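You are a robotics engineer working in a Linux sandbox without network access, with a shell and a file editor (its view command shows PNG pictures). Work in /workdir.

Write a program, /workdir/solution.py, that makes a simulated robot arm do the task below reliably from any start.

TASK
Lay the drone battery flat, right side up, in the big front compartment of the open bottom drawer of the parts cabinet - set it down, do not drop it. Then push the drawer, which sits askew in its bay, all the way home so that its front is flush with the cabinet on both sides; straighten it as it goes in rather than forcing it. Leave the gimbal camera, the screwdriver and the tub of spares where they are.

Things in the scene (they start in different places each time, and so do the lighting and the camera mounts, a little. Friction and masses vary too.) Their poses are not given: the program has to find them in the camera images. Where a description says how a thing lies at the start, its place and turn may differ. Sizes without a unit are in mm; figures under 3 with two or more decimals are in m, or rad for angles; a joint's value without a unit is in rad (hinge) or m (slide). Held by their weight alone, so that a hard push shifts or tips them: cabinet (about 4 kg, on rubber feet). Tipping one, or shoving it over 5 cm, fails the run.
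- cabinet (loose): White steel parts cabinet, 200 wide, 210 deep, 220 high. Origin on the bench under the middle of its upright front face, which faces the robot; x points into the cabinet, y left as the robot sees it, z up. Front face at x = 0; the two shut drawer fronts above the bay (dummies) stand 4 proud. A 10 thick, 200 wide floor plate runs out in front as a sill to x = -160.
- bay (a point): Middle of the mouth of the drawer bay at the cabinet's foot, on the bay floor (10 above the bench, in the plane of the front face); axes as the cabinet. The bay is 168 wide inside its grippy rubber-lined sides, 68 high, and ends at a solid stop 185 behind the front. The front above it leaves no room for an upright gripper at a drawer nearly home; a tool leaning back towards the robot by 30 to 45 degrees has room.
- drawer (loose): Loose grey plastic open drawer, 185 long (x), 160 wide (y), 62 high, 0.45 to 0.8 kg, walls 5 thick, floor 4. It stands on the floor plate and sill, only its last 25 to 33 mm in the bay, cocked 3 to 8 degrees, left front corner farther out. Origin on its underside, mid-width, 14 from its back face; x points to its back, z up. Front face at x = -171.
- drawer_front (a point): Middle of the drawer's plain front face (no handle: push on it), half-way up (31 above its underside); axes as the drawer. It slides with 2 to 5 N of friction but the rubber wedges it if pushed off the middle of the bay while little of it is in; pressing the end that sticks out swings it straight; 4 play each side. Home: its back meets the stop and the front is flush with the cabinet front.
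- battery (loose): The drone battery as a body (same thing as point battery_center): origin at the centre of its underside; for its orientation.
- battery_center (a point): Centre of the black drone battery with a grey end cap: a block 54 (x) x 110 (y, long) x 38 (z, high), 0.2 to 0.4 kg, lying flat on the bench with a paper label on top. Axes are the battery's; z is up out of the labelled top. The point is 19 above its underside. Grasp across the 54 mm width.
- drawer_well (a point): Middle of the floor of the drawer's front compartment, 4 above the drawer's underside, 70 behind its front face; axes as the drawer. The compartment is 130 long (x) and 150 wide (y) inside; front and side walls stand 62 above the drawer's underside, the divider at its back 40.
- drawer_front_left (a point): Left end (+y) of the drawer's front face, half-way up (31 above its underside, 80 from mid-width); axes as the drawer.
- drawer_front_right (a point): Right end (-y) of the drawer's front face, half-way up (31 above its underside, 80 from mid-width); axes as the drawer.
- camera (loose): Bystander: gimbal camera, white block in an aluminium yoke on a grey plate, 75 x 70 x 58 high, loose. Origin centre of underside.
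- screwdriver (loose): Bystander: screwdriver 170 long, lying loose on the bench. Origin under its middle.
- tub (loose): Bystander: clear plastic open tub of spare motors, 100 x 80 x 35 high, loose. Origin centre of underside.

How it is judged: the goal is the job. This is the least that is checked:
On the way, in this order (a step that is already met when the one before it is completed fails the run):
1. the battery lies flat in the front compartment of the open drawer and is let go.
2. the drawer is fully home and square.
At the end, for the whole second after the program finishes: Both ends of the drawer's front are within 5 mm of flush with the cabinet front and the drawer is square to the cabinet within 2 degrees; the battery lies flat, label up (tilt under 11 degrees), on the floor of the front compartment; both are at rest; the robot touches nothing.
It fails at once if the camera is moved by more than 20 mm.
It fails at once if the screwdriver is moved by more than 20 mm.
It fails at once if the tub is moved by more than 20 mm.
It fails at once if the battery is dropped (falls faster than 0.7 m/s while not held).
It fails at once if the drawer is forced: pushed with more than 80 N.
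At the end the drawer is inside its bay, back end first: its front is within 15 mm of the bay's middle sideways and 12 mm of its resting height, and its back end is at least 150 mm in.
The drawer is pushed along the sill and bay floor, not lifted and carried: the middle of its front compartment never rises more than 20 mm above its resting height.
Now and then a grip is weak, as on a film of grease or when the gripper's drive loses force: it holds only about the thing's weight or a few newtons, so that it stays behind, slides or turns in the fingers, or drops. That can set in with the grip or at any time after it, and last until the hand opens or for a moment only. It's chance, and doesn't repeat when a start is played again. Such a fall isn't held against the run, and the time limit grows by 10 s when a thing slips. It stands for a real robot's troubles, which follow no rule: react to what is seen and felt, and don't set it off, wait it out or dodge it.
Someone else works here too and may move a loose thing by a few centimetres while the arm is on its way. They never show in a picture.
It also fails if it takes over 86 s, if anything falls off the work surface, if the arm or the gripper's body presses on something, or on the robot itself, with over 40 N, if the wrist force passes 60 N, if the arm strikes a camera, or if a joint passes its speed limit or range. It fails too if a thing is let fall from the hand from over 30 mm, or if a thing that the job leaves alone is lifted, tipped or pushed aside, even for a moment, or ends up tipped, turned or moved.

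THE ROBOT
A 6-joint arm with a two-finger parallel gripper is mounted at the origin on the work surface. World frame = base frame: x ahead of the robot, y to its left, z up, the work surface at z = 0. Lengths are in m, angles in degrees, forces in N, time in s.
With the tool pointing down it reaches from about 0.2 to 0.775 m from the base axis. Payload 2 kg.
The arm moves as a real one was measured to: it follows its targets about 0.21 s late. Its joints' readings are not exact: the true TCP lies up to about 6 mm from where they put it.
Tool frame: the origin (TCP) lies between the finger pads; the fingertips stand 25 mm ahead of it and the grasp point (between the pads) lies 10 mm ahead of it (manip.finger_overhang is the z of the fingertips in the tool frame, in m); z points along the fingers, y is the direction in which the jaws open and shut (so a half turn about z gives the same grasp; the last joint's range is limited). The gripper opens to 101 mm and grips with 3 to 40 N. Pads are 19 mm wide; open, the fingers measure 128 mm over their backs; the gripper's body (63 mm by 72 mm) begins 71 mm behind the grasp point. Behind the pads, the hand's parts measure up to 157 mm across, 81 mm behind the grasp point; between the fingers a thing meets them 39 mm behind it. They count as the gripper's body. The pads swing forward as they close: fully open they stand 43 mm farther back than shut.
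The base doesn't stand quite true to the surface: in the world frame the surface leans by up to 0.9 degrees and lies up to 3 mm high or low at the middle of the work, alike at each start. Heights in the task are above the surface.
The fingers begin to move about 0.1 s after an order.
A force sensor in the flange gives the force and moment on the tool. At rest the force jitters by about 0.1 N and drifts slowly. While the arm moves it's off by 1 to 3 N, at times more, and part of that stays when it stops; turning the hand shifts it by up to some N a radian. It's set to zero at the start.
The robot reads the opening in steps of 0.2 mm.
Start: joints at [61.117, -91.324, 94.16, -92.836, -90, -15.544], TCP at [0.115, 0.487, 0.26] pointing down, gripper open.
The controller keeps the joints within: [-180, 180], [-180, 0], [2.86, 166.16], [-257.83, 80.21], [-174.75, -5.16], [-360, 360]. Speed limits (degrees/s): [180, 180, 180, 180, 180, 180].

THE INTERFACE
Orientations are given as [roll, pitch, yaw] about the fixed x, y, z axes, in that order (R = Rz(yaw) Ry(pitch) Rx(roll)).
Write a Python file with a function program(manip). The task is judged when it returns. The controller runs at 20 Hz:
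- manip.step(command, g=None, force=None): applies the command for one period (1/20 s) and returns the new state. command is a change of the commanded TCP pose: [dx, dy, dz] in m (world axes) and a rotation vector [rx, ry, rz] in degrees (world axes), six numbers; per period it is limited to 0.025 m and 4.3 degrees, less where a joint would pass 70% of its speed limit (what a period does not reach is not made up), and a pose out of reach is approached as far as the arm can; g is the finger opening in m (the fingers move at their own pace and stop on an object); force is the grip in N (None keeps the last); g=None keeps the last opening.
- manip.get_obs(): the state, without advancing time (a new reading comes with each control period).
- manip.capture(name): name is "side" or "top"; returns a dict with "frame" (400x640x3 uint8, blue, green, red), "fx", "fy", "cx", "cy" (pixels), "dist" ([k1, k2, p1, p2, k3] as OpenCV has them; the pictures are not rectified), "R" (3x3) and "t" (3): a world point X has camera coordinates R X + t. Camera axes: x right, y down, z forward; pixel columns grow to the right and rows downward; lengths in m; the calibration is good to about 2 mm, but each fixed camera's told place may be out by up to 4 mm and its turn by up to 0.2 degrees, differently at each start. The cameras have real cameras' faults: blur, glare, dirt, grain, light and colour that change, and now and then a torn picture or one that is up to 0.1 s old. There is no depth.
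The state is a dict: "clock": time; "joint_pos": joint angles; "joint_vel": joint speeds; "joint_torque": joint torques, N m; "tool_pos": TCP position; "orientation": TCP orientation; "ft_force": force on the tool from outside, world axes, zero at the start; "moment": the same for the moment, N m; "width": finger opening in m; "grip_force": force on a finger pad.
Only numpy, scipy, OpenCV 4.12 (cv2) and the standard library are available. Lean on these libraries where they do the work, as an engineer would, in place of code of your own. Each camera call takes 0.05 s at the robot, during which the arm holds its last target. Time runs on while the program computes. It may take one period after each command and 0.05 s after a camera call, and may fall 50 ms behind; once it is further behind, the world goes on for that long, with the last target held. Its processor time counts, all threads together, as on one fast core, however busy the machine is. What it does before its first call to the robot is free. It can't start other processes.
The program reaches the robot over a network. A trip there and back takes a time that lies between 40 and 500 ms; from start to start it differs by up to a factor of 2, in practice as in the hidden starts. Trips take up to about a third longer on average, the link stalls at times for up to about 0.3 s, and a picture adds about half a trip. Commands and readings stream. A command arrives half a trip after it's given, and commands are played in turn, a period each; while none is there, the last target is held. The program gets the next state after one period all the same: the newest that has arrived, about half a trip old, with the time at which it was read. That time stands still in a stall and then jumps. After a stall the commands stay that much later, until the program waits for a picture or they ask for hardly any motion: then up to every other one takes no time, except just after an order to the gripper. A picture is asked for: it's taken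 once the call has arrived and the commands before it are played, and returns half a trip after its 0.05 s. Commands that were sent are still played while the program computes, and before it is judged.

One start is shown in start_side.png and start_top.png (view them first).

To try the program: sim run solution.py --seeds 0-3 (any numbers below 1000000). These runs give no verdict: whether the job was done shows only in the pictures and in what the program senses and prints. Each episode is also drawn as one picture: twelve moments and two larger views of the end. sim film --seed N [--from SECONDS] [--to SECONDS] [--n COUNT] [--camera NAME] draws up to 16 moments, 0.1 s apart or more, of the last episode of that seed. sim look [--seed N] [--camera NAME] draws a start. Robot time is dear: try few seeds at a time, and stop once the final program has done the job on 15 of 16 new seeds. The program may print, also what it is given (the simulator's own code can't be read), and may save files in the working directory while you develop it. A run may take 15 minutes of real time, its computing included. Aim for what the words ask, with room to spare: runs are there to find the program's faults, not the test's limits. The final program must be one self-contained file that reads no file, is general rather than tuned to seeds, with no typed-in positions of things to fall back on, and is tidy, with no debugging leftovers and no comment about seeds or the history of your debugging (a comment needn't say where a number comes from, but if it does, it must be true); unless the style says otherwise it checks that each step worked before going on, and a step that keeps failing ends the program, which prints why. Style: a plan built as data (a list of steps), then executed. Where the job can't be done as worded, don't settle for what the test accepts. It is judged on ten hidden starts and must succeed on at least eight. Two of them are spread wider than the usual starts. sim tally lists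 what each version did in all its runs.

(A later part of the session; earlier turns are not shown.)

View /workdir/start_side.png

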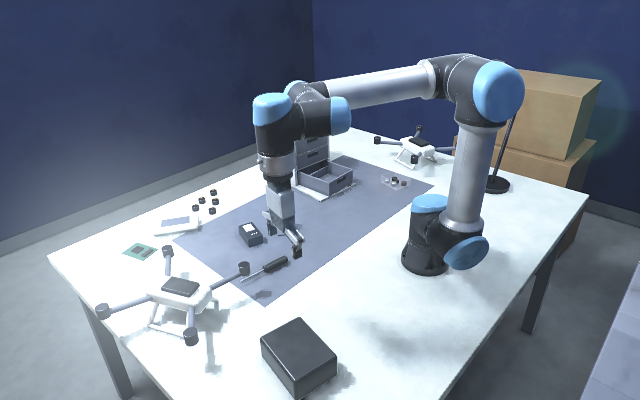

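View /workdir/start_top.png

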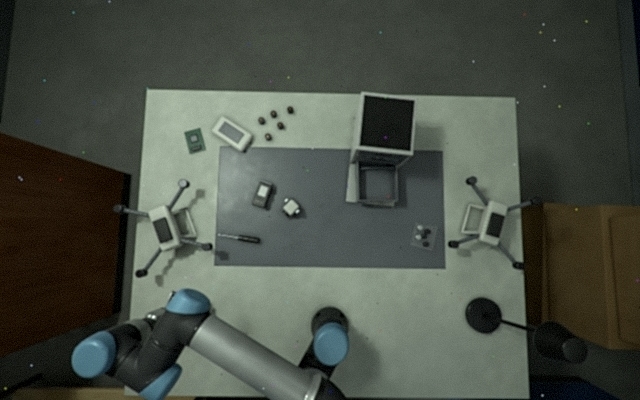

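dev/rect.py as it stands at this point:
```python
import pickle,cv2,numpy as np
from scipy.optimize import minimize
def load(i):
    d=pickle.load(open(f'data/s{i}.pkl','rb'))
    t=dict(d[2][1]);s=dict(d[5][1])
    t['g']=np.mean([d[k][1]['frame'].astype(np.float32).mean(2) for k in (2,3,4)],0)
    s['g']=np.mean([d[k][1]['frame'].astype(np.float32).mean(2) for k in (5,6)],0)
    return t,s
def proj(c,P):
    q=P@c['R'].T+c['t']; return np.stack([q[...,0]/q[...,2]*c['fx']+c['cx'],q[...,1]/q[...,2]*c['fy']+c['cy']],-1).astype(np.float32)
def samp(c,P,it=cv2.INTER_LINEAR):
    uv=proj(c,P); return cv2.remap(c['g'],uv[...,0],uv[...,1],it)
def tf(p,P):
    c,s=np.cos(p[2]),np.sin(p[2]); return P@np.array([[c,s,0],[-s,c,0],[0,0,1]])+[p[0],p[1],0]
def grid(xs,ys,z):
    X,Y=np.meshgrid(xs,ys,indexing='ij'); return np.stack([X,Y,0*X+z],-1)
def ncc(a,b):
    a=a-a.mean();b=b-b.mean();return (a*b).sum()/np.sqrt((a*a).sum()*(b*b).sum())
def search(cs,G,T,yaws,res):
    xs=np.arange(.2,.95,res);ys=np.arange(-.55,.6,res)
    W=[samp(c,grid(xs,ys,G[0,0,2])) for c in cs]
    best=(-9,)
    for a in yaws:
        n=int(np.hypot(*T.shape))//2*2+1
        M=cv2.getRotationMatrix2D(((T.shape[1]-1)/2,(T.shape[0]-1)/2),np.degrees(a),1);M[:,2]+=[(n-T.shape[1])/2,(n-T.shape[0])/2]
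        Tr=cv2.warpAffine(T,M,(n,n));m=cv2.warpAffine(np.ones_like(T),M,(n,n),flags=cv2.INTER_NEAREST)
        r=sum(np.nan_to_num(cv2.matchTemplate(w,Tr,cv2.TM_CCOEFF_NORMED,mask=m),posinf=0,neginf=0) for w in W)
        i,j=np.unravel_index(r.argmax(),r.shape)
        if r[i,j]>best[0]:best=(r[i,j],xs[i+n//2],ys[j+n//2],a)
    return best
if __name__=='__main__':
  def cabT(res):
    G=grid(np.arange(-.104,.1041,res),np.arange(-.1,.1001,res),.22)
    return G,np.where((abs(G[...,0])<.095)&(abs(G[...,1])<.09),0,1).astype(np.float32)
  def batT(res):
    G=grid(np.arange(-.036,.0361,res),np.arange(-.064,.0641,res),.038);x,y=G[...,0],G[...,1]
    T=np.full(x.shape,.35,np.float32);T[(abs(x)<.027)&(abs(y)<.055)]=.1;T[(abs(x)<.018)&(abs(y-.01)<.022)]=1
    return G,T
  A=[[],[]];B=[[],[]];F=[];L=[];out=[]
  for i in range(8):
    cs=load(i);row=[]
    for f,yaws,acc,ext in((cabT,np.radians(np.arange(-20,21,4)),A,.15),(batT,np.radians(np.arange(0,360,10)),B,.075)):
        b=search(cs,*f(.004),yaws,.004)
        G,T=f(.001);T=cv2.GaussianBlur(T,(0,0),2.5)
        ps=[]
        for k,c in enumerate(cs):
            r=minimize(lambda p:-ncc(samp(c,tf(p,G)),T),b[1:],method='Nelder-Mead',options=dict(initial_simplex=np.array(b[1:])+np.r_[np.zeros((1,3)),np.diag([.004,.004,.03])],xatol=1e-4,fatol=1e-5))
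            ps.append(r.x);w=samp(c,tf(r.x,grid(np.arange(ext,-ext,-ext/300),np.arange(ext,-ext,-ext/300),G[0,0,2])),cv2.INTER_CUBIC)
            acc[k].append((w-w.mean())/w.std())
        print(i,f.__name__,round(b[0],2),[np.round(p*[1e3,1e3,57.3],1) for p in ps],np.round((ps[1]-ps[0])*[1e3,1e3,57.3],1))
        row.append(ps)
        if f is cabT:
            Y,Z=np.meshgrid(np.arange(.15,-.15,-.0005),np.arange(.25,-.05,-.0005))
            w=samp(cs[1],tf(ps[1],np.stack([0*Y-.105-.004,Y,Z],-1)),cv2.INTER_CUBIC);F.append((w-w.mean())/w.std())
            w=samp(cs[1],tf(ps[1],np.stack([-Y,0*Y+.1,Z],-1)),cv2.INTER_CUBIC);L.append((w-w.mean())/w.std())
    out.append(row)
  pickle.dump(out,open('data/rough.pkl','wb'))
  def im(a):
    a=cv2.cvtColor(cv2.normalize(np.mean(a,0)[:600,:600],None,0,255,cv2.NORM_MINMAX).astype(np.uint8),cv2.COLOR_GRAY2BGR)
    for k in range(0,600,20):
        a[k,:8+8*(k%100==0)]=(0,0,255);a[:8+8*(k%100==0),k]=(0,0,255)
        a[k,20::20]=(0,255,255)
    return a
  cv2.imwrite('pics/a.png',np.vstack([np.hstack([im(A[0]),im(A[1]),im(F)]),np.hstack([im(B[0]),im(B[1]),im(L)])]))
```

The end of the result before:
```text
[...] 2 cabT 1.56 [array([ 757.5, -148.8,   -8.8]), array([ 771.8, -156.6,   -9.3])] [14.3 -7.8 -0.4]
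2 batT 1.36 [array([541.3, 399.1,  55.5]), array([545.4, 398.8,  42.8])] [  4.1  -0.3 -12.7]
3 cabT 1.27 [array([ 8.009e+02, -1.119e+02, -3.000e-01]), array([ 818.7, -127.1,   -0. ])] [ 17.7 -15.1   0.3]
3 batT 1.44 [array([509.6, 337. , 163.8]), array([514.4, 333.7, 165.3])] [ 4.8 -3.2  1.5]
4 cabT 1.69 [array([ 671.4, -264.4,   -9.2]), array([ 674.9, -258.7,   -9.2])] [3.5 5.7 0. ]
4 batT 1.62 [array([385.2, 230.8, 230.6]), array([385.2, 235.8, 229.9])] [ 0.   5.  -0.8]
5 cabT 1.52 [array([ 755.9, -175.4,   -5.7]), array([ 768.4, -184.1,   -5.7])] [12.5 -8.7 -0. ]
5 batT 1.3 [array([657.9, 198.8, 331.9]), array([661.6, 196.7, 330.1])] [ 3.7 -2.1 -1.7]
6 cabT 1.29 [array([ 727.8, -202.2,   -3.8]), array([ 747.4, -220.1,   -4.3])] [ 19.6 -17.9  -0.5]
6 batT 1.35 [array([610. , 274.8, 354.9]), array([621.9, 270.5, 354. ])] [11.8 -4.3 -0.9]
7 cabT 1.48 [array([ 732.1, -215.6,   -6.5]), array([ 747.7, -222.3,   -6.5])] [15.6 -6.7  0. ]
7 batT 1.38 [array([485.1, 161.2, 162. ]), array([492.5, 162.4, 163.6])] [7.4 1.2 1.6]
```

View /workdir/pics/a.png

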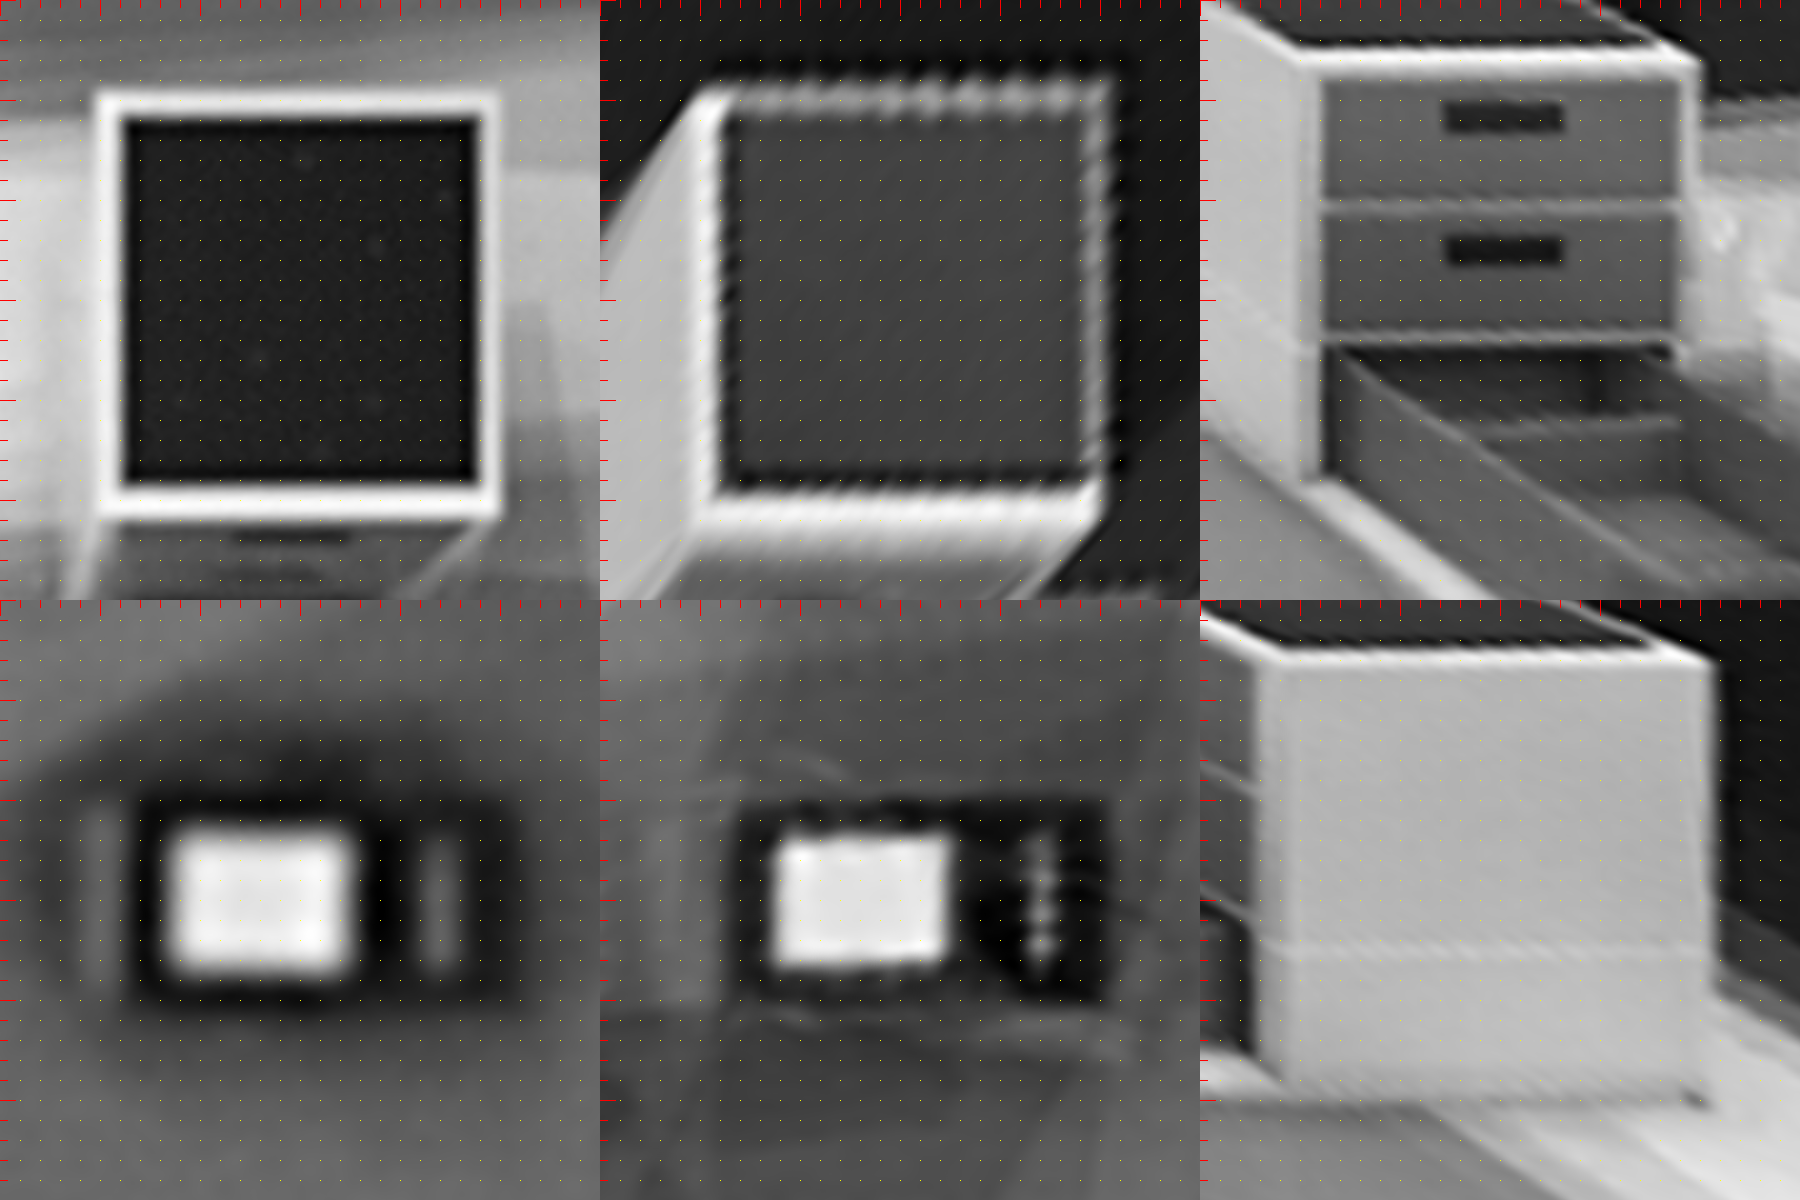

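```bash
cd /workdir; cat > dev/probe2.py <<'E'
import numpy as np, pickle
def program(manip):
    o=manip.get_obs(); p=o['tool_pos'].copy(); log=[];caps=[]
    def step(d,g=None):
        nonlocal p,o
        p=p+d; o=manip.step(np.r_[d,0,0,0],g=g); log.append((p.copy(),o)); return o
    def go(q,T,g=None):
        a=p.copy();N=int(T*20)
        for i in range(1,N+1):
            s=i/N;s=s*s*(3-2*s); step(a+(np.array(q)-a)*s-p,g)
    go([.36,.22,.15],2,0.0)
    print([(round(x['clock'],2),round(x['width']*1e3)) for _,x in log[::3]])
    for xy in [(.36,.22),(.57,.39),(.56,.13),(.38,-.2)]:
        go([*xy,.15],1.3); go([*xy,.041],1)
        for i in range(12): step(np.zeros(3))
        f0=o['ft_force'].copy(); n0=len(log)
        while o['ft_force'][2]-f0[2]<2.5 and p[2]>.005: step(np.array([0,0,-.00025]))
        for i in range(12): step(np.zeros(3))
        print(xy,np.round(f0,1))
        print(' '.join('%.1f/%.1f/%.1f'%(c[2]*1e3-25,x['tool_pos'][2]*1e3-25,x['ft_force'][2]-f0[2]) for c,x in log[-20:]))
        caps.append((manip.capture('side'),manip.capture('top'),o))
        go([*xy,.15],1)
    pickle.dump((log,caps),open('data/touch.pkl','wb'))
E
sim run dev/probe2.py --seeds 0
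python3 - <<'E'
import pickle,numpy as np,cv2
for i in range(8):
    d=pickle.load(open(f'data/s{i}.pkl','rb'))
    g=[cv2.GaussianBlur(x[1]['frame'].astype(np.float32).mean(2),(0,0),1) for x in d]
    print(i,[(round(float(np.abs(g[a]-g[b]).mean()),1),round(float(np.abs(g[a]-g[b]).mean(1).max()),1),np.round(cv2.phaseCorrelate(g[a],g[b])[0],2).tolist()) for a,b in((2,3),(3,4),(5,6))])
E
```

```text
seed 0: stopped at 8.21 s: the force at the wrist passed 60 N (8.21 s)
  peaks (forces smoothed over 0.04 s; joint_speed as a share of its limit): {'wrist_N': 60.49, 'joint_speed': 0.21}
  printed:
    [(0.0, 101), (0.06, 101), (0.19, 101), (0.36, 95), (0.51, 79), (0.65, 57), (0.79, 34), (0.94, 15), (1.11, 0), (1.25, 0), (1.39, 0), (1.56, 0), (1.7, 0), (1.85, 0)]
seed 0 drawn, picture: /workdir/pics/film_10_0.png
1 run
0 [(0.7, 0.8, [0.02, -0.0]), (0.6, 0.8, [-0.0, -0.0]), (0.3, 0.5, [0.0, -0.0])]
1 [(0.8, 1.3, [-0.01, 0.02]), (0.8, 1.2, [0.0, -0.0]), (3.3, 9.7, [-0.0, -0.0])]
2 [(1.8, 3.4, [0.01, 0.01]), (3.1, 7.7, [0.0, 0.0]), (0.5, 1.0, [0.0, -0.0])]
3 [(2.2, 3.7, [-0.0, 0.01]), (0.8, 1.2, [0.01, -0.0]), (0.8, 1.6, [-0.0, -0.0])]
4 [(3.5, 6.7, [0.02, 0.01]), (0.8, 1.3, [-0.0, 0.01]), (5.3, 14.1, [-0.01, -0.01])]
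5 [(2.4, 3.0, [0.01, 0.01]), (4.2, 5.1, [0.01, 0.0]), (0.9, 2.9, [0.0, -0.0])]
6 [(3.9, 8.5, [0.06, 0.11]), (4.2, 9.2, [-0.02, -0.01]), (4.8, 12.0, [0.0, -0.0])]
7 [(1.1, 1.9, [-0.0, 0.01]), (3.3, 4.4, [0.01, -0.0]), (2.6, 6.4, [0.0, -0.0])]
```

```bash
cd /workdir; python3 - <<'E'
s=open('dev/probe2.py').read()
s=s.replace("go([*xy,.041],1)","go([*xy,.0335],1.2)").replace("-.00025","-.00005").replace("<2.5 and","<1.5 and")
s=s.replace("        for i in range(12): step(np.zeros(3))\n        print(xy","        for i in range(10): step(np.zeros(3))\n        print(xy")
s=s.replace("        go([*xy,.15],1)\n","        go([*xy,.15],1)\n        pickle.dump((log,caps),open('data/touch.pkl','wb'))\n")
s=s.replace("'%.1f/%.1f/%.1f'","'%.2f/%.2f/%.1f'")
open('dev/probe2.py','w').write(s)
E
sim run dev/probe2.py --seeds 0
```

```text
seed 0: ran (44.43 s)
  peaks (forces smoothed over 0.04 s; joint_speed as a share of its limit): {'wrist_N': 14.51, 'joint_speed': 0.3}
  printed:
    [(0.0, 101), (0.06, 101), (0.19, 101), (0.36, 95), (0.51, 79), (0.65, 57), (0.79, 34), (0.94, 15), (1.11, 0), (1.25, 0), (1.39, 0), (1.56, 0), (1.7, 0), (1.85, 0)]
    (0.36, 0.22) [-0.6  0.5 -0.6]
    3.25/3.79/1.4 3.20/3.73/1.1 3.15/3.69/1.1 3.10/3.63/1.3 3.05/3.59/0.8 3.00/3.52/1.2 2.95/3.48/1.2 2.90/3.43/1.1 2.85/3.39/1.2 2.80/3.34/2.3 2.80/3.31/3.2 2.80/3.30/4.2 2.80/3.29/5.1 2.80/3.27/6.6 2.80/3.25/7.4 2.80/3.24/8.1 2.80/3.22/9.1 2.80/3.20/10.5 2.80/3.19/11.3 2.80/3.19/11.8
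    (0.57, 0.39) [-0.3  0.2  0.5]
    4.50/5.02/-0.4 4.45/4.98/-0.1 4.40/4.93/-0.3 4.35/4.87/-0.6 4.30/4.82/-0.4 4.25/4.78/-0.5 4.20/4.74/0.2 4.15/4.72/0.6 4.10/4.71/1.1 4.05/4.69/1.6 4.05/4.68/2.1 4.05/4.68/2.4 4.05/4.67/3.1 4.05/4.65/3.4 4.05/4.65/3.9 4.05/4.63/4.6 4.05/4.61/4.9 4.05/4.61/5.4 4.05/4.60/5.5 4.05/4.59/6.1
    (0.56, 0.13) [-0.8 -0.2 -0.1]
    4.95/5.51/-0.0 4.90/5.45/0.1 4.85/5.41/0.2 4.80/5.34/0.2 4.75/5.29/0.1 4.70/5.24/0.3 4.65/5.23/0.3 4.60/5.23/0.3 4.55/5.23/0.3 4.50/5.12/1.8 4.50/5.10/2.6 4.50/5.09/3.3 4.50/5.08/3.8 4.50/5.07/4.0 4.50/5.06/4.4 4.50/5.05/5.5 4.50/5.02/6.5 4.50/5.02/7.3 4.50/5.00/7.8 4.50/5.00/8.4
    (0.38, -0.2) [-0.3  0.3  0.8]
    4.60/5.13/-0.0 4.55/5.08/-0.2 4.50/5.04/-0.2 4.45/4.98/-0.3 4.40/4.93/-0.4 4.35/4.88/-0.5 4.30/4.83/-0.5 4.25/4.78/0.0 4.20/4.76/0.7 4.15/4.74/1.6 4.15/4.70/2.9 4.15/4.69/3.7 4.15/4.67/5.1 4.15/4.66/5.8 4.15/4.64/7.1 4.15/4.63/8.2 4.15/4.61/9.8 4.15/4.61/10.7 4.15/4.60/11.7 4.15/4.59/11.9
seed 0 drawn, picture: /workdir/pics/film_11_0.png
1 run
```

```bash
cd /workdir; cat > dev/vision.py <<'E'
import cv2
import numpy as np
from scipy.optimize import differential_evolution
from scipy.spatial.transform import Rotation

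MM = 1e-3
DEG = np.pi / 180

# ---------------------------------------------------------------- geometry

def frame(x=0.0, y=0.0, z=0.0, yaw=0.0, pitch=0.0, roll=0.0):
    """Homogeneous transform; with array arguments, a stack of them."""
    x, y, z, yaw, pitch, roll = np.broadcast_arrays(x, y, z, yaw, pitch, roll)
    pose = np.tile(np.eye(4), x.shape + (1, 1))
    angles = np.stack([roll, pitch, yaw], -1)
    pose[..., :3, :3] = Rotation.from_euler("xyz", angles).as_matrix()
    pose[..., :3, 3] = np.stack([x, y, z], -1)
    return pose


def apply(pose, points):
    """Points (n, 3) carried by a pose or by each pose of a stack."""
    return points @ np.swapaxes(pose[..., :3, :3], -1, -2) + pose[..., None, :3, 3]


def relative(base, pose):
    return np.linalg.inv(base) @ pose


def yaw_of(pose):
    return np.arctan2(pose[1, 0], pose[0, 0])


def wrap(angle, period=2 * np.pi):
    return (angle + period / 2) % period - period / 2


def pad_setback(width):
    """How far the swinging fingertips stand behind their shut position."""
    link, shut = 55 * MM, 3.4 * DEG
    swing = np.arcsin(np.sin(shut) + width / 2 / link)
    return link * (np.cos(shut) - np.cos(swing))


def robot_capsules(state):
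    """The arm and hand as (end, end, radius), for masking them in pictures."""
    links = [(0.1625, 0, 90), (0, -0.425, 0), (0, -0.3922, 0),
             (0.1333, 0, 90), (0.0997, 0, -90), (0.0996, 0, 0)]
    chain = [frame(yaw=np.pi)]
    for angle, (d, a, twist) in zip(state["joint_pos"], links):
        chain.append(chain[-1] @ frame(z=d, yaw=angle * DEG) @ frame(x=a, roll=twist * DEG))
    base, shoulder, elbow, wrist1, wrist2, wrist3, _ = (f[:3, 3] for f in chain)
    axis, axis5, axis6 = (chain[i][:3, 2] for i in (1, 4, 5))
    tool = tool_pose(state)
    palm = apply(tool, np.array([[0, 0, -0.085]]))[0]
    capsules = [(base, shoulder, 0.08), (shoulder, shoulder + 0.15 * axis, 0.07),
                (shoulder + 0.138 * axis, elbow + 0.138 * axis, 0.065),
                (elbow + 0.15 * axis, elbow, 0.07), (elbow, wrist1, 0.055),
                (wrist1 - 0.02 * axis, wrist2, 0.055), (wrist2 - 0.03 * axis5, wrist3, 0.055),
                (wrist3 - 0.03 * axis6, wrist3 + 0.13 * axis6, 0.052), (wrist3, palm, 0.042)]
    half, tip = state["width"] / 2, 25 * MM - pad_setback(state["width"])
    for side in (-1, 1):
        pad, root, knuckle, pivot = apply(tool, np.array([
            [0, side * (half + 7 * MM), tip - 7 * MM], [0, side * (half + 7 * MM), tip - 40 * MM],
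            [0, side * (half + 17 * MM), tip - 52 * MM], [0, side * 15 * MM, -75 * MM]]))
        capsules += [(pad, root, 0.014), (root, knuckle, 0.017), (knuckle, pivot, 0.02)]
    return capsules


def tool_pose(state):
    roll, pitch, yaw = np.radians(state["orientation"])
    return frame(*state["tool_pos"], yaw, pitch, roll)


# ------------------------------------------------------------ edge models

DARK, ANY, BRIGHT = -1, 0, 1


class Shape:
    """A thing as the borders of its flat patches, plus boxes that block the view.

    A patch is (facing, x, y, z, tone) in mm: one of x, y, z is a number, the others are
    ranges; it faces along that axis with the given sign, and is darker or brighter than what
    lies around it. An optional last item lists the borders to use, such as "x- z+".
    """

    def __init__(self, patches, boxes=(), piece=30):
        starts, ends, normals, tones = [], [], [], []
        for facing, x, y, z, tone, *only in patches:
            extent = [x, y, z]
            n = next(i for i in range(3) if np.isscalar(extent[i]))
            u, v = ((n + 1) % 3, (n + 2) % 3)[::facing]
            corners = np.full((5, 3), float(extent[n]))
            corners[:, u] = np.take(extent[u], [0, 1, 1, 0, 0])
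            corners[:, v] = np.take(extent[v], [0, 0, 1, 1, 0])
            names = ["xyz"[v] + "-", "xyz"[u] + "+", "xyz"[v] + "+", "xyz"[u] + "-"]
            for name, a, b in zip(names, corners, corners[1:]):
                if only and name not in only[0]:
                    continue
                count = int(np.ceil(np.linalg.norm(b - a) / piece))
                cuts = np.linspace(a, b, count + 1)
                starts += list(cuts[:-1])
                ends += list(cuts[1:])
                normals += [facing * np.eye(3)[n]] * count
                tones += [tone] * count
        self.starts, self.ends = np.array(starts) * MM, np.array(ends) * MM
        self.normals, self.tones = np.array(normals), np.array(tones)
        self.boxes = np.array(boxes, float).reshape(-1, 3, 2) * MM

    def blocks(self, pose, eye, points):
        """Which of the world points this thing hides from the eye."""
        inverse = np.linalg.inv(pose)
        points = apply(inverse, points)
        rays = apply(inverse, eye[None]) - points + 1e-9
        walls = self.boxes + [0.3 * MM, -0.3 * MM]
        hits = (walls[:, None] - points[..., None]) / rays[..., None]
        enter, leave = hits.min(-1).max(-1), hits.max(-1).min(-1)
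        return ((enter < leave) & (leave > 0)).any(0)


CABINET = Shape(
    [(1, (12, 198), (-89, 89), 221, DARK),
     (1, (0, 210), (-100, 100), 220, BRIGHT, "x+ y-"),
     (1, (0, 210), 100, (0, 220), BRIGHT, "x+"),
     (-1, -4, (-88, 88), (150, 211), DARK, "y+ y- z+"),
     (-1, -4, (-88, 88), (84, 144), DARK, "y+ y-"),
     (-1, -4, (-30, 30), (184, 199), DARK),
     (-1, -4, (-30, 30), (117, 132), DARK),
     (-1, 0, (-84, 84), (10, 78), DARK, "y+"),
     (1, (-160, 0), 100, (0, 10), BRIGHT, "z-"),
     (-1, -160, (-100, 100), (0, 10), BRIGHT, "z-"),
     (1, (-160, 0), (-100, 100), 10, BRIGHT, "y+")],
    boxes=[((0, 210), (-100, 100), (78, 220)),
           ((0, 210), (84, 100), (0, 78)), ((0, 210), (-100, -84), (0, 78))],
    piece=45)

DRAWER = Shape(
    [(1, (-171, 14), (75, 80), 62, BRIGHT, "y- y+"),
     (1, (-171, 14), (-80, -75), 62, BRIGHT, "y- y+"),
     (1, (-171, -166), (-80, 80), 62, BRIGHT, "x- x+"),
     (1, (-36, -31), (-75, 75), 40, BRIGHT, "x- x+"),
     (1, (-171, 14), 80, (0, 62), DARK, "z-"),
     (-1, -171, (-80, 80), (0, 62), ANY, "z- y- y+"),
     (-1, -171, (-30, 30), (34, 48), DARK)],
    boxes=[((-171, 14), (75, 80), (0, 62)), ((-171, 14), (-80, -75), (0, 62)),
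           ((-171, -166), (-80, 80), (0, 62)), ((-36, -31), (-75, 75), (0, 40))])

# The battery's frame is at its centre; its grey cap (y > 39) hardly shows against the bench.
BATTERY = Shape(
    [(1, (-27, 27), (-55, 39), 19, DARK), (-1, (-27, 27), (-55, 39), -19, DARK),
     (1, 27, (-55, 39), (-19, 19), DARK), (-1, -27, (-55, 39), (-19, 19), DARK),
     (-1, (-27, 27), -55, (-19, 19), DARK),
     (1, (-17, 17), (-13, 29), 19, BRIGHT), (1, (-17, 17), (-13, 29), 19, BRIGHT)],
    boxes=[((-27, 27), (-55, 55), (-19, 19))])

GIMBAL = Shape([(1, (-21, 21), (-21, 21), 56, BRIGHT)])


# ------------------------------------------------------------------ vision

class View:
    """One camera's picture as contrast gradients, with the robot masked out."""

    def __init__(self, shots, state, shift=(0.0, 0.0)):
        shot = shots[0]
        self.R, self.t = np.asarray(shot["R"]), np.asarray(shot["t"])
        self.eye = -self.R.T @ self.t
        self.focal = np.array([shot["fx"], shot["fy"]])
        self.centre = np.array([shot["cx"], shot["cy"]])
        self.shift = np.array(shift, float)
        grey = np.median([s["frame"].mean(2) for s in shots], 0).astype(np.float32)
        if np.any(shot["dist"]):
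            matrix = np.array([[shot["fx"], 0, shot["cx"]], [0, shot["fy"], shot["cy"]], [0, 0, 1]])
            grey = cv2.undistort(grey, matrix, np.asarray(shot["dist"]))
        self.grey = cv2.GaussianBlur(grey, (0, 0), 0.6)
        self.free = np.ones_like(grey)
        for a, b, radius in robot_capsules(state):
            for point in np.linspace(a, b, 12):
                size = radius * shot["fx"] / (self.R[2] @ point + self.t[2])
                pixel = np.rint(self.project(point) + self.shift).astype(int)
                cv2.circle(self.free, tuple(pixel), int(np.ceil(size)), 0, -1)
        level = cv2.GaussianBlur(grey, (0, 0), 5) + 8
        slopes = [cv2.Sobel(self.grey, -1, *order) / 8 / level * self.free
                  for order in ((1, 0), (0, 1))]
        self.field = cv2.merge(slopes + [self.free])

    def project(self, points):
        local = points @ self.R.T + self.t
        return local[..., :2] / local[..., 2:] * self.focal + self.centre

    def on_plane(self, image, points):
        pixels = (self.project(points) + self.shift).astype(np.float32)
        return cv2.remap(image, pixels, None, cv2.INTER_LINEAR)


class Match:
    """How well a shape's borders lie on the contrast edges of one view."""

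    SAMPLES = np.linspace(0.1, 0.9, 5, dtype=np.float32)[:, None]

    def __init__(self, shape, view, guess, blockers=()):
        keep = np.ones(len(shape.tones), bool)
        for blocker, pose in blockers:
            for share in (0.2, 0.8):
                points = apply(guess, shape.starts + share * (shape.ends - shape.starts))
                keep &= ~blocker.blocks(pose, view.eye, points)
        self.view = view
        self.starts, self.ends = shape.starts[keep], shape.ends[keep]
        self.normals, self.tones = shape.normals[keep], shape.tones[keep]

    def __call__(self, poses, shift=0.0):
        """Edge evidence and visible border length (pixels) for a stack of poses."""
        view = self.view
        if not len(self.tones):
            return np.zeros((2, len(poses)))
        a = view.project(apply(poses, self.starts))
        along = (view.project(apply(poses, self.ends)) - a).astype(np.float32)
        a = (a + view.shift + shift).astype(np.float32)
        pixels = a[:, :, None] + self.SAMPLES * along[:, :, None]
        field = cv2.remap(view.field, pixels.reshape(len(poses), -1, 2), None, cv2.INTER_LINEAR)
        slope_u, slope_v, free = np.moveaxis(field.reshape(*pixels.shape[:3], 3).mean(2), -1, 0)
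        length = np.linalg.norm(along, axis=-1) + 1e-6
        inward = (slope_u * along[..., 1] - slope_v * along[..., 0]) / length
        contrast = np.where(self.tones == ANY, 0.7 * np.abs(inward), self.tones * inward)
        eye = np.einsum("hij,hi->hj", poses[:, :3, :3], view.eye - poses[:, :3, 3])
        length *= eye @ self.normals.T > (self.starts * self.normals).sum(1)
        return np.array([(length * np.arcsinh(contrast / 0.04)).sum(1), (length * free).sum(1)])


def maximise(score, spans, effort=1.0):
    """The offsets, each within its span, that maximise a vectorised score."""
    return differential_evolution(
        lambda offsets: -score(*offsets), [(-span, span) for span in spans], popsize=int(14 * effort),
        maxiter=30, tol=0.002, recombination=0.9, mutation=(0.4, 0.9), x0=np.zeros(len(spans)),
        vectorized=True, updating="deferred", polish=False, rng=0).x


def quality(matches, pose):
    """Mean edge evidence per visible pixel of border, and the number of those pixels."""
    evidence, length = sum(match(pose[None])[:, 0] for match in matches)
    return evidence / max(length, 1.0), length


def sweep(matches, guess, reach, step, turns):
    """Best pose on a level grid about the guess."""
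    slide = np.arange(-reach, reach + step / 2, step)
    dx, dy, turn = (axis.ravel() for axis in np.meshgrid(slide, slide, turns))
    poses = shifted(guess, dx, dy, turn)
    scores = sum(match(poses)[0] for match in matches)
    return poses[scores.argmax()], scores.max()


def shifted(pose, dx, dy, turn, dz=0.0):
    """The pose slid along the world axes and turned about the vertical through its origin."""
    x, y, z = pose[:3, 3]
    return frame(x + dx, y + dy, z + dz, turn) @ frame(-x, -y, -z) @ pose


def refine(matches, guess, reach, turn, align=0.0):
    """Level fit about the guess. With align > 0 the last view may also shift by that many
    pixels, and keeps the shift: this takes out the cameras' disagreement."""
    def score(dx, dy, dyaw, du=0.0, dv=0.0):
        poses = shifted(guess, dx, dy, dyaw)
        shift = np.stack([du, dv], -1).reshape(-1, 1, 2)
        return sum(match(poses)[0] for match in matches[:-1]) + matches[-1](poses, shift)[0]

    best = maximise(score, [reach, reach, turn] + ([align, align] if align else []))
    if align:
        matches[-1].view.shift += best[3:]
    return shifted(guess, *best[:3])


GRID = 4 * MM
GRID_X, GRID_Y = np.arange(0.2, 1.0, GRID), np.arange(-0.6, 0.62, GRID)


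def level_grid(height):
    x, y = np.meshgrid(GRID_X, GRID_Y, indexing="ij")
    return np.stack([x, y, np.full_like(x, height)], -1)


def spot_cabinet(views):
    """Rough cabinet pose, from its black top in a white rim."""
    plans = [view.on_plane(np.log(view.grey + 8), level_grid(0.22)) for view in views]
    offsets = np.arange(-34, 35) * GRID
    x, y = np.meshgrid(offsets, offsets, indexing="ij")
    found = []
    for yaw in np.arange(-32, 33, 4) * DEG:
        u, v = abs(x * np.cos(yaw) + y * np.sin(yaw)), abs(y * np.cos(yaw) - x * np.sin(yaw))
        mat = (u < 0.091) & (v < 0.087)
        rim = (u < 0.105) & (v < 0.100) & ~mat
        border = mat & ((u > 0.075) | (v > 0.071))
        kernel = (rim / rim.sum() - border / border.sum()).astype(np.float32)
        response = sum(cv2.filter2D(plan, -1, kernel) for plan in plans)
        i, j = np.unravel_index(response.argmax(), response.shape)
        found.append((response[i, j], GRID_X[i], GRID_Y[j], yaw))
    _, x, y, yaw = max(found)
    return frame(x, y, 0, yaw) @ frame(x=-0.105)


def spot_things(views, cabinet, count):
    """Places within reach, off the cabinet, where something stands out in both views."""
    points = level_grid(0.03)
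    standout = 1.0
    for view in views:
        plan = view.on_plane(view.grey, points)
        ground = cv2.medianBlur(plan.astype(np.uint8), 45) + 8.0
        contrast = np.minimum(abs(np.log((plan + 8) / ground)), 0.6) * view.on_plane(view.free, points)
        standout = standout * cv2.GaussianBlur(contrast, (0, 0), 4)
    x, y, _ = np.moveaxis(apply(np.linalg.inv(cabinet), points), -1, 0)
    standout[(x > -0.17) & (abs(y) < 0.11)] = 0
    standout[np.linalg.norm(points, axis=-1) > 0.8] = 0
    peaks = np.argwhere((standout == cv2.dilate(standout, np.ones((15, 15)))) & (standout > 0))
    peaks = sorted(peaks, key=lambda peak: -standout[tuple(peak)])[:count]
    return [points[i, j, :2] for i, j in peaks]
E
cat > dev/tv.py <<'E'
import sys,pickle,time;sys.path.insert(0,'dev')
from vision import *
cv2.setNumThreads(1)
def draw(view,frame_,items,box,k=4):
    x0,y0,x1,y1=box
    f=frame_.astype(np.float32);f=np.clip(f*110/np.median(f[y0:y1,x0:x1]),0,255) if np.median(f[y0:y1,x0:x1])<90 else f
    f=f.copy();f[view.free==0]=f[view.free==0]*[1,.8,1.2]
    im=cv2.resize(np.clip(f,0,255).astype(np.uint8)[y0:y1,x0:x1],None,fx=k,fy=k,interpolation=cv2.INTER_CUBIC)
    for m,pose,col in items:
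        eye=pose[:3,:3].T@(view.eye-pose[:3,3]);vis=m.normals@eye>(m.starts*m.normals).sum(1)
        A=((view.project(apply(pose,m.starts))+view.shift-[x0,y0]+.5)*k-.5)*16;B=((view.project(apply(pose,m.ends))+view.shift-[x0,y0]+.5)*k-.5)*16
        for a,b in zip(A[vis],B[vis]): cv2.line(im,tuple((a+.25*(b-a)).astype(int)),tuple((a+.75*(b-a)).astype(int)),col,1,cv2.LINE_AA,4)
    return im
def P(p): return np.round([*p[:3,3]*1e3,yaw_of(p)/DEG],1)
if __name__=='__main__':
  ims=[];DF=[]
  for i in range(8):
    d=pickle.load(open(f'data/s{i}.pkl','rb'));t0=time.process_time()
    vs=[View([d[2][1]],d[2][2]),View([d[5][1]],d[5][2])]
    cab=spot_cabinet(vs);c0=cab;t1=time.process_time()
    rel=frame(.015,0,.01,5*DEG)
    mc=[Match(CABINET,v,cab,[(CABINET,cab),(DRAWER,cab@rel)]) for v in vs]
    cab=refine(mc,cab,.012,4*DEG,4);cab=refine(mc,cab,.003,1*DEG,1);t2=time.process_time()
    md=[Match(DRAWER,v,cab@rel,[(CABINET,cab),(DRAWER,cab@rel)]) for v in vs]
    b=maximise(lambda x,y,a:sum(m(cab@shifted(rel,x,y,a))[0] for m in md),[.012,.008,5*DEG],2);rel=shifted(rel,*b);t3=time.process_time()
    print(i,'cab',P(c0),P(cab),np.round(vs[1].shift,1),np.round([quality([m],cab)[0] for m in mc],2),'drw',P(rel),np.round([quality([m],cab@rel)[0] for m in md],2))
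    mb=[Match(BATTERY,v,None) for v in vs];mg=[Match(GIMBAL,v,None) for v in vs]
    sp=spot_things(vs,cab,8)
    cs=[sweep(mb,frame(*s,.019),.02,.005,np.arange(0,360,15)*DEG) for s in sp];t4=time.process_time()
    bat=max(cs,key=lambda c:c[1])[0];s0=vs[1].shift.copy();bat=refine(mb,bat,.008,12*DEG,1.5)
    gs=[sweep(mg,frame(*s,0),.028,.004,np.arange(0,90,15)*DEG) for s in sp]
    g=max([c for c in gs if np.hypot(*(c[0]-bat)[:2,3])>.06],key=lambda c:c[1])[0]
    print('   bat',P(bat),np.round(vs[1].shift-s0,1),np.round([quality([m],bat)[0] for m in mb],2),[int(c[1]) for c in cs],[int(c[1]) for c in gs],np.round(np.diff([t0,t1,t2,t3,t4,time.process_time()]),2))
    vs[1].shift=s0
    Y,Z=np.meshgrid(np.arange(.1,-.1,-.00025),np.arange(.08,-.02,-.00025))
    w=vs[1].on_plane(d[5][1]['frame'].mean(2),apply(cab@rel,np.stack([0*Y-.171,Y,Z],-1)));DF.append((w-w.mean())/w.std())
    ims.append(np.hstack([draw(v,d[j][1]['frame'],[(mc[k],cab,(0,0,255)),(md[k],cab@rel,(0,255,0)),(mb[k],bat,(0,255,255)),(mg[k],g,(255,0,255))],bx) for k,(v,j,bx) in enumerate(zip(vs,(2,5),((215,90,455,260),(195,105,435,275))))]))
  for k in range(4):cv2.imwrite(f'pics/o{k}.png',np.vstack(ims[2*k:2*k+2]))
  a=cv2.cvtColor(cv2.normalize(np.mean(DF,0),None,0,255,cv2.NORM_MINMAX).astype(np.uint8),8);a[::40,::4]=(0,255,255);a[::4,::40]=(0,255,255);cv2.imwrite('pics/a.png',a)
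E
OMP_NUM_THREADS=1 python3 dev/tv.py
```

View /workdir/pics/o0.png

View /workdir/pics/a.png

```text
0 cab [657.3 -58.2   0.  -12. ] [661.3 -63.2   0.  -10.5] [1.3 1. ] [2.66 2.55] drw [14.   2.7 10.   7.3] [0.63 1.28]
   bat [ 674.9  242.9   19.  -174.6] [0.5 0.4] [1.56 1.75] [235, 663, 166, 187, 203, 218, 167, 145] [39, 86, 103, 77, 139, 92, 94, 69] [0.11 0.08 0.04 0.73 0.11]
1 cab [ 676.  -130.6    0.     8. ] [ 674.3 -126.9    0.     5.7] [ 0.8 -0.7] [2.57 2.43] drw [11.3  2.7 10.   6.1] [0.74 1.12]
   bat [ 484.9  107.3   19.  -144.1] [0.4 0. ] [1.34 0.97] [402, 288, 144, 178, 204, 182, 205, 219] [50, 183, 56, 62, 58, 98, 77, 72] [0.1  0.08 0.04 0.75 0.12]
2 cab [ 656.  -133.4    0.    -8. ] [ 653.8 -131.3    0.    -9.3] [-1.1 -1. ] [2.39 2.4 ] drw [13.9  3.7 10.   4.7] [0.93 1.18]
   bat [537.4 399.7  19.   44.8] [-0.1  0.7] [1.57 1.79] [572, 263, 273, 171, 227, 224, 147, 174] [141, 74, 183, 25, 96, 92, 86, 59] [0.1  0.09 0.05 0.75 0.12]
3 cab [ 699. -112.    0.    0.] [ 695.9 -109.8    0.    -0.9] [-0.3 -1.4] [2.5  2.29] drw [ 9.5 -3.  10.   3.1] [0.69 1.16]
   bat [508.  334.3  19.  165. ] [-0.3  0.5] [1.76 1.7 ] [742, 262, 242, 172, 248, 234, 195, 163] [86, 89, 85, 46, 160, 92, 79, 64] [0.1  0.08 0.06 0.72 0.1 ]
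4 cab [ 568.  -245.4    0.    -8. ] [ 566.5 -248.1    0.    -8.8] [-1.3  0.2] [2.16 2.43] drw [11.2 -5.3 10.   2. ] [0.6  1.28]
   bat [ 388.5  230.5   19.  -129.7] [0.7 0.7] [1.83 1.77] [693, 282, 161, 167, 300, 176, 128, 159] [139, 179, 101, 61, 73, 92, 92, 85] [0.1  0.09 0.06 0.71 0.11]
5 cab [ 651.3 -168.7    0.    -4. ] [ 651.5 -164.4    0.    -6. ] [-0.6 -0.7] [2.49 2.29] drw [10.6  3.9 10.   5. ] [0.75 1.18]
   bat [653.5 188.8  19.  147.9] [0.9 0.9] [0.99 0.83] [293, 230, 184, 169, 217, 109, 148, 224] [43, 165, 93, 30, 52, 45, 80, 79] [0.1  0.09 0.06 0.7  0.12]
6 cab [ 623.3 -196.7    0.    -4. ] [ 622.  -196.2    0.    -3.8] [-0.4 -1.9] [2.11 2.54] drw [13.3  5.2 10.   6.1] [0.49 1.08]
   bat [611.  277.7  19.   -6.1] [-0.6  0.5] [1.66 2.18] [714, 302, 189, 161, 262, 200, 127, 160] [79, 183, 94, 95, 71, 69, 29, 100] [0.1  0.09 0.05 0.75 0.12]
7 cab [ 628.  -201.4    0.    -8. ] [ 628.7 -203.4    0.    -7. ] [-1.4 -0.9] [2.02 2.27] drw [ 9.8  2.1 10.   7.2] [0.81 1.32]
   bat [484. 159.  19. 162.] [-0.4  0.2] [1.75 1.51] [604, 245, 195, 136, 225, 218, 146, 135] [89, 135, 83, 31, 58, 52, 80, 85] [0.1  0.09 0.06 0.74 0.12]
```

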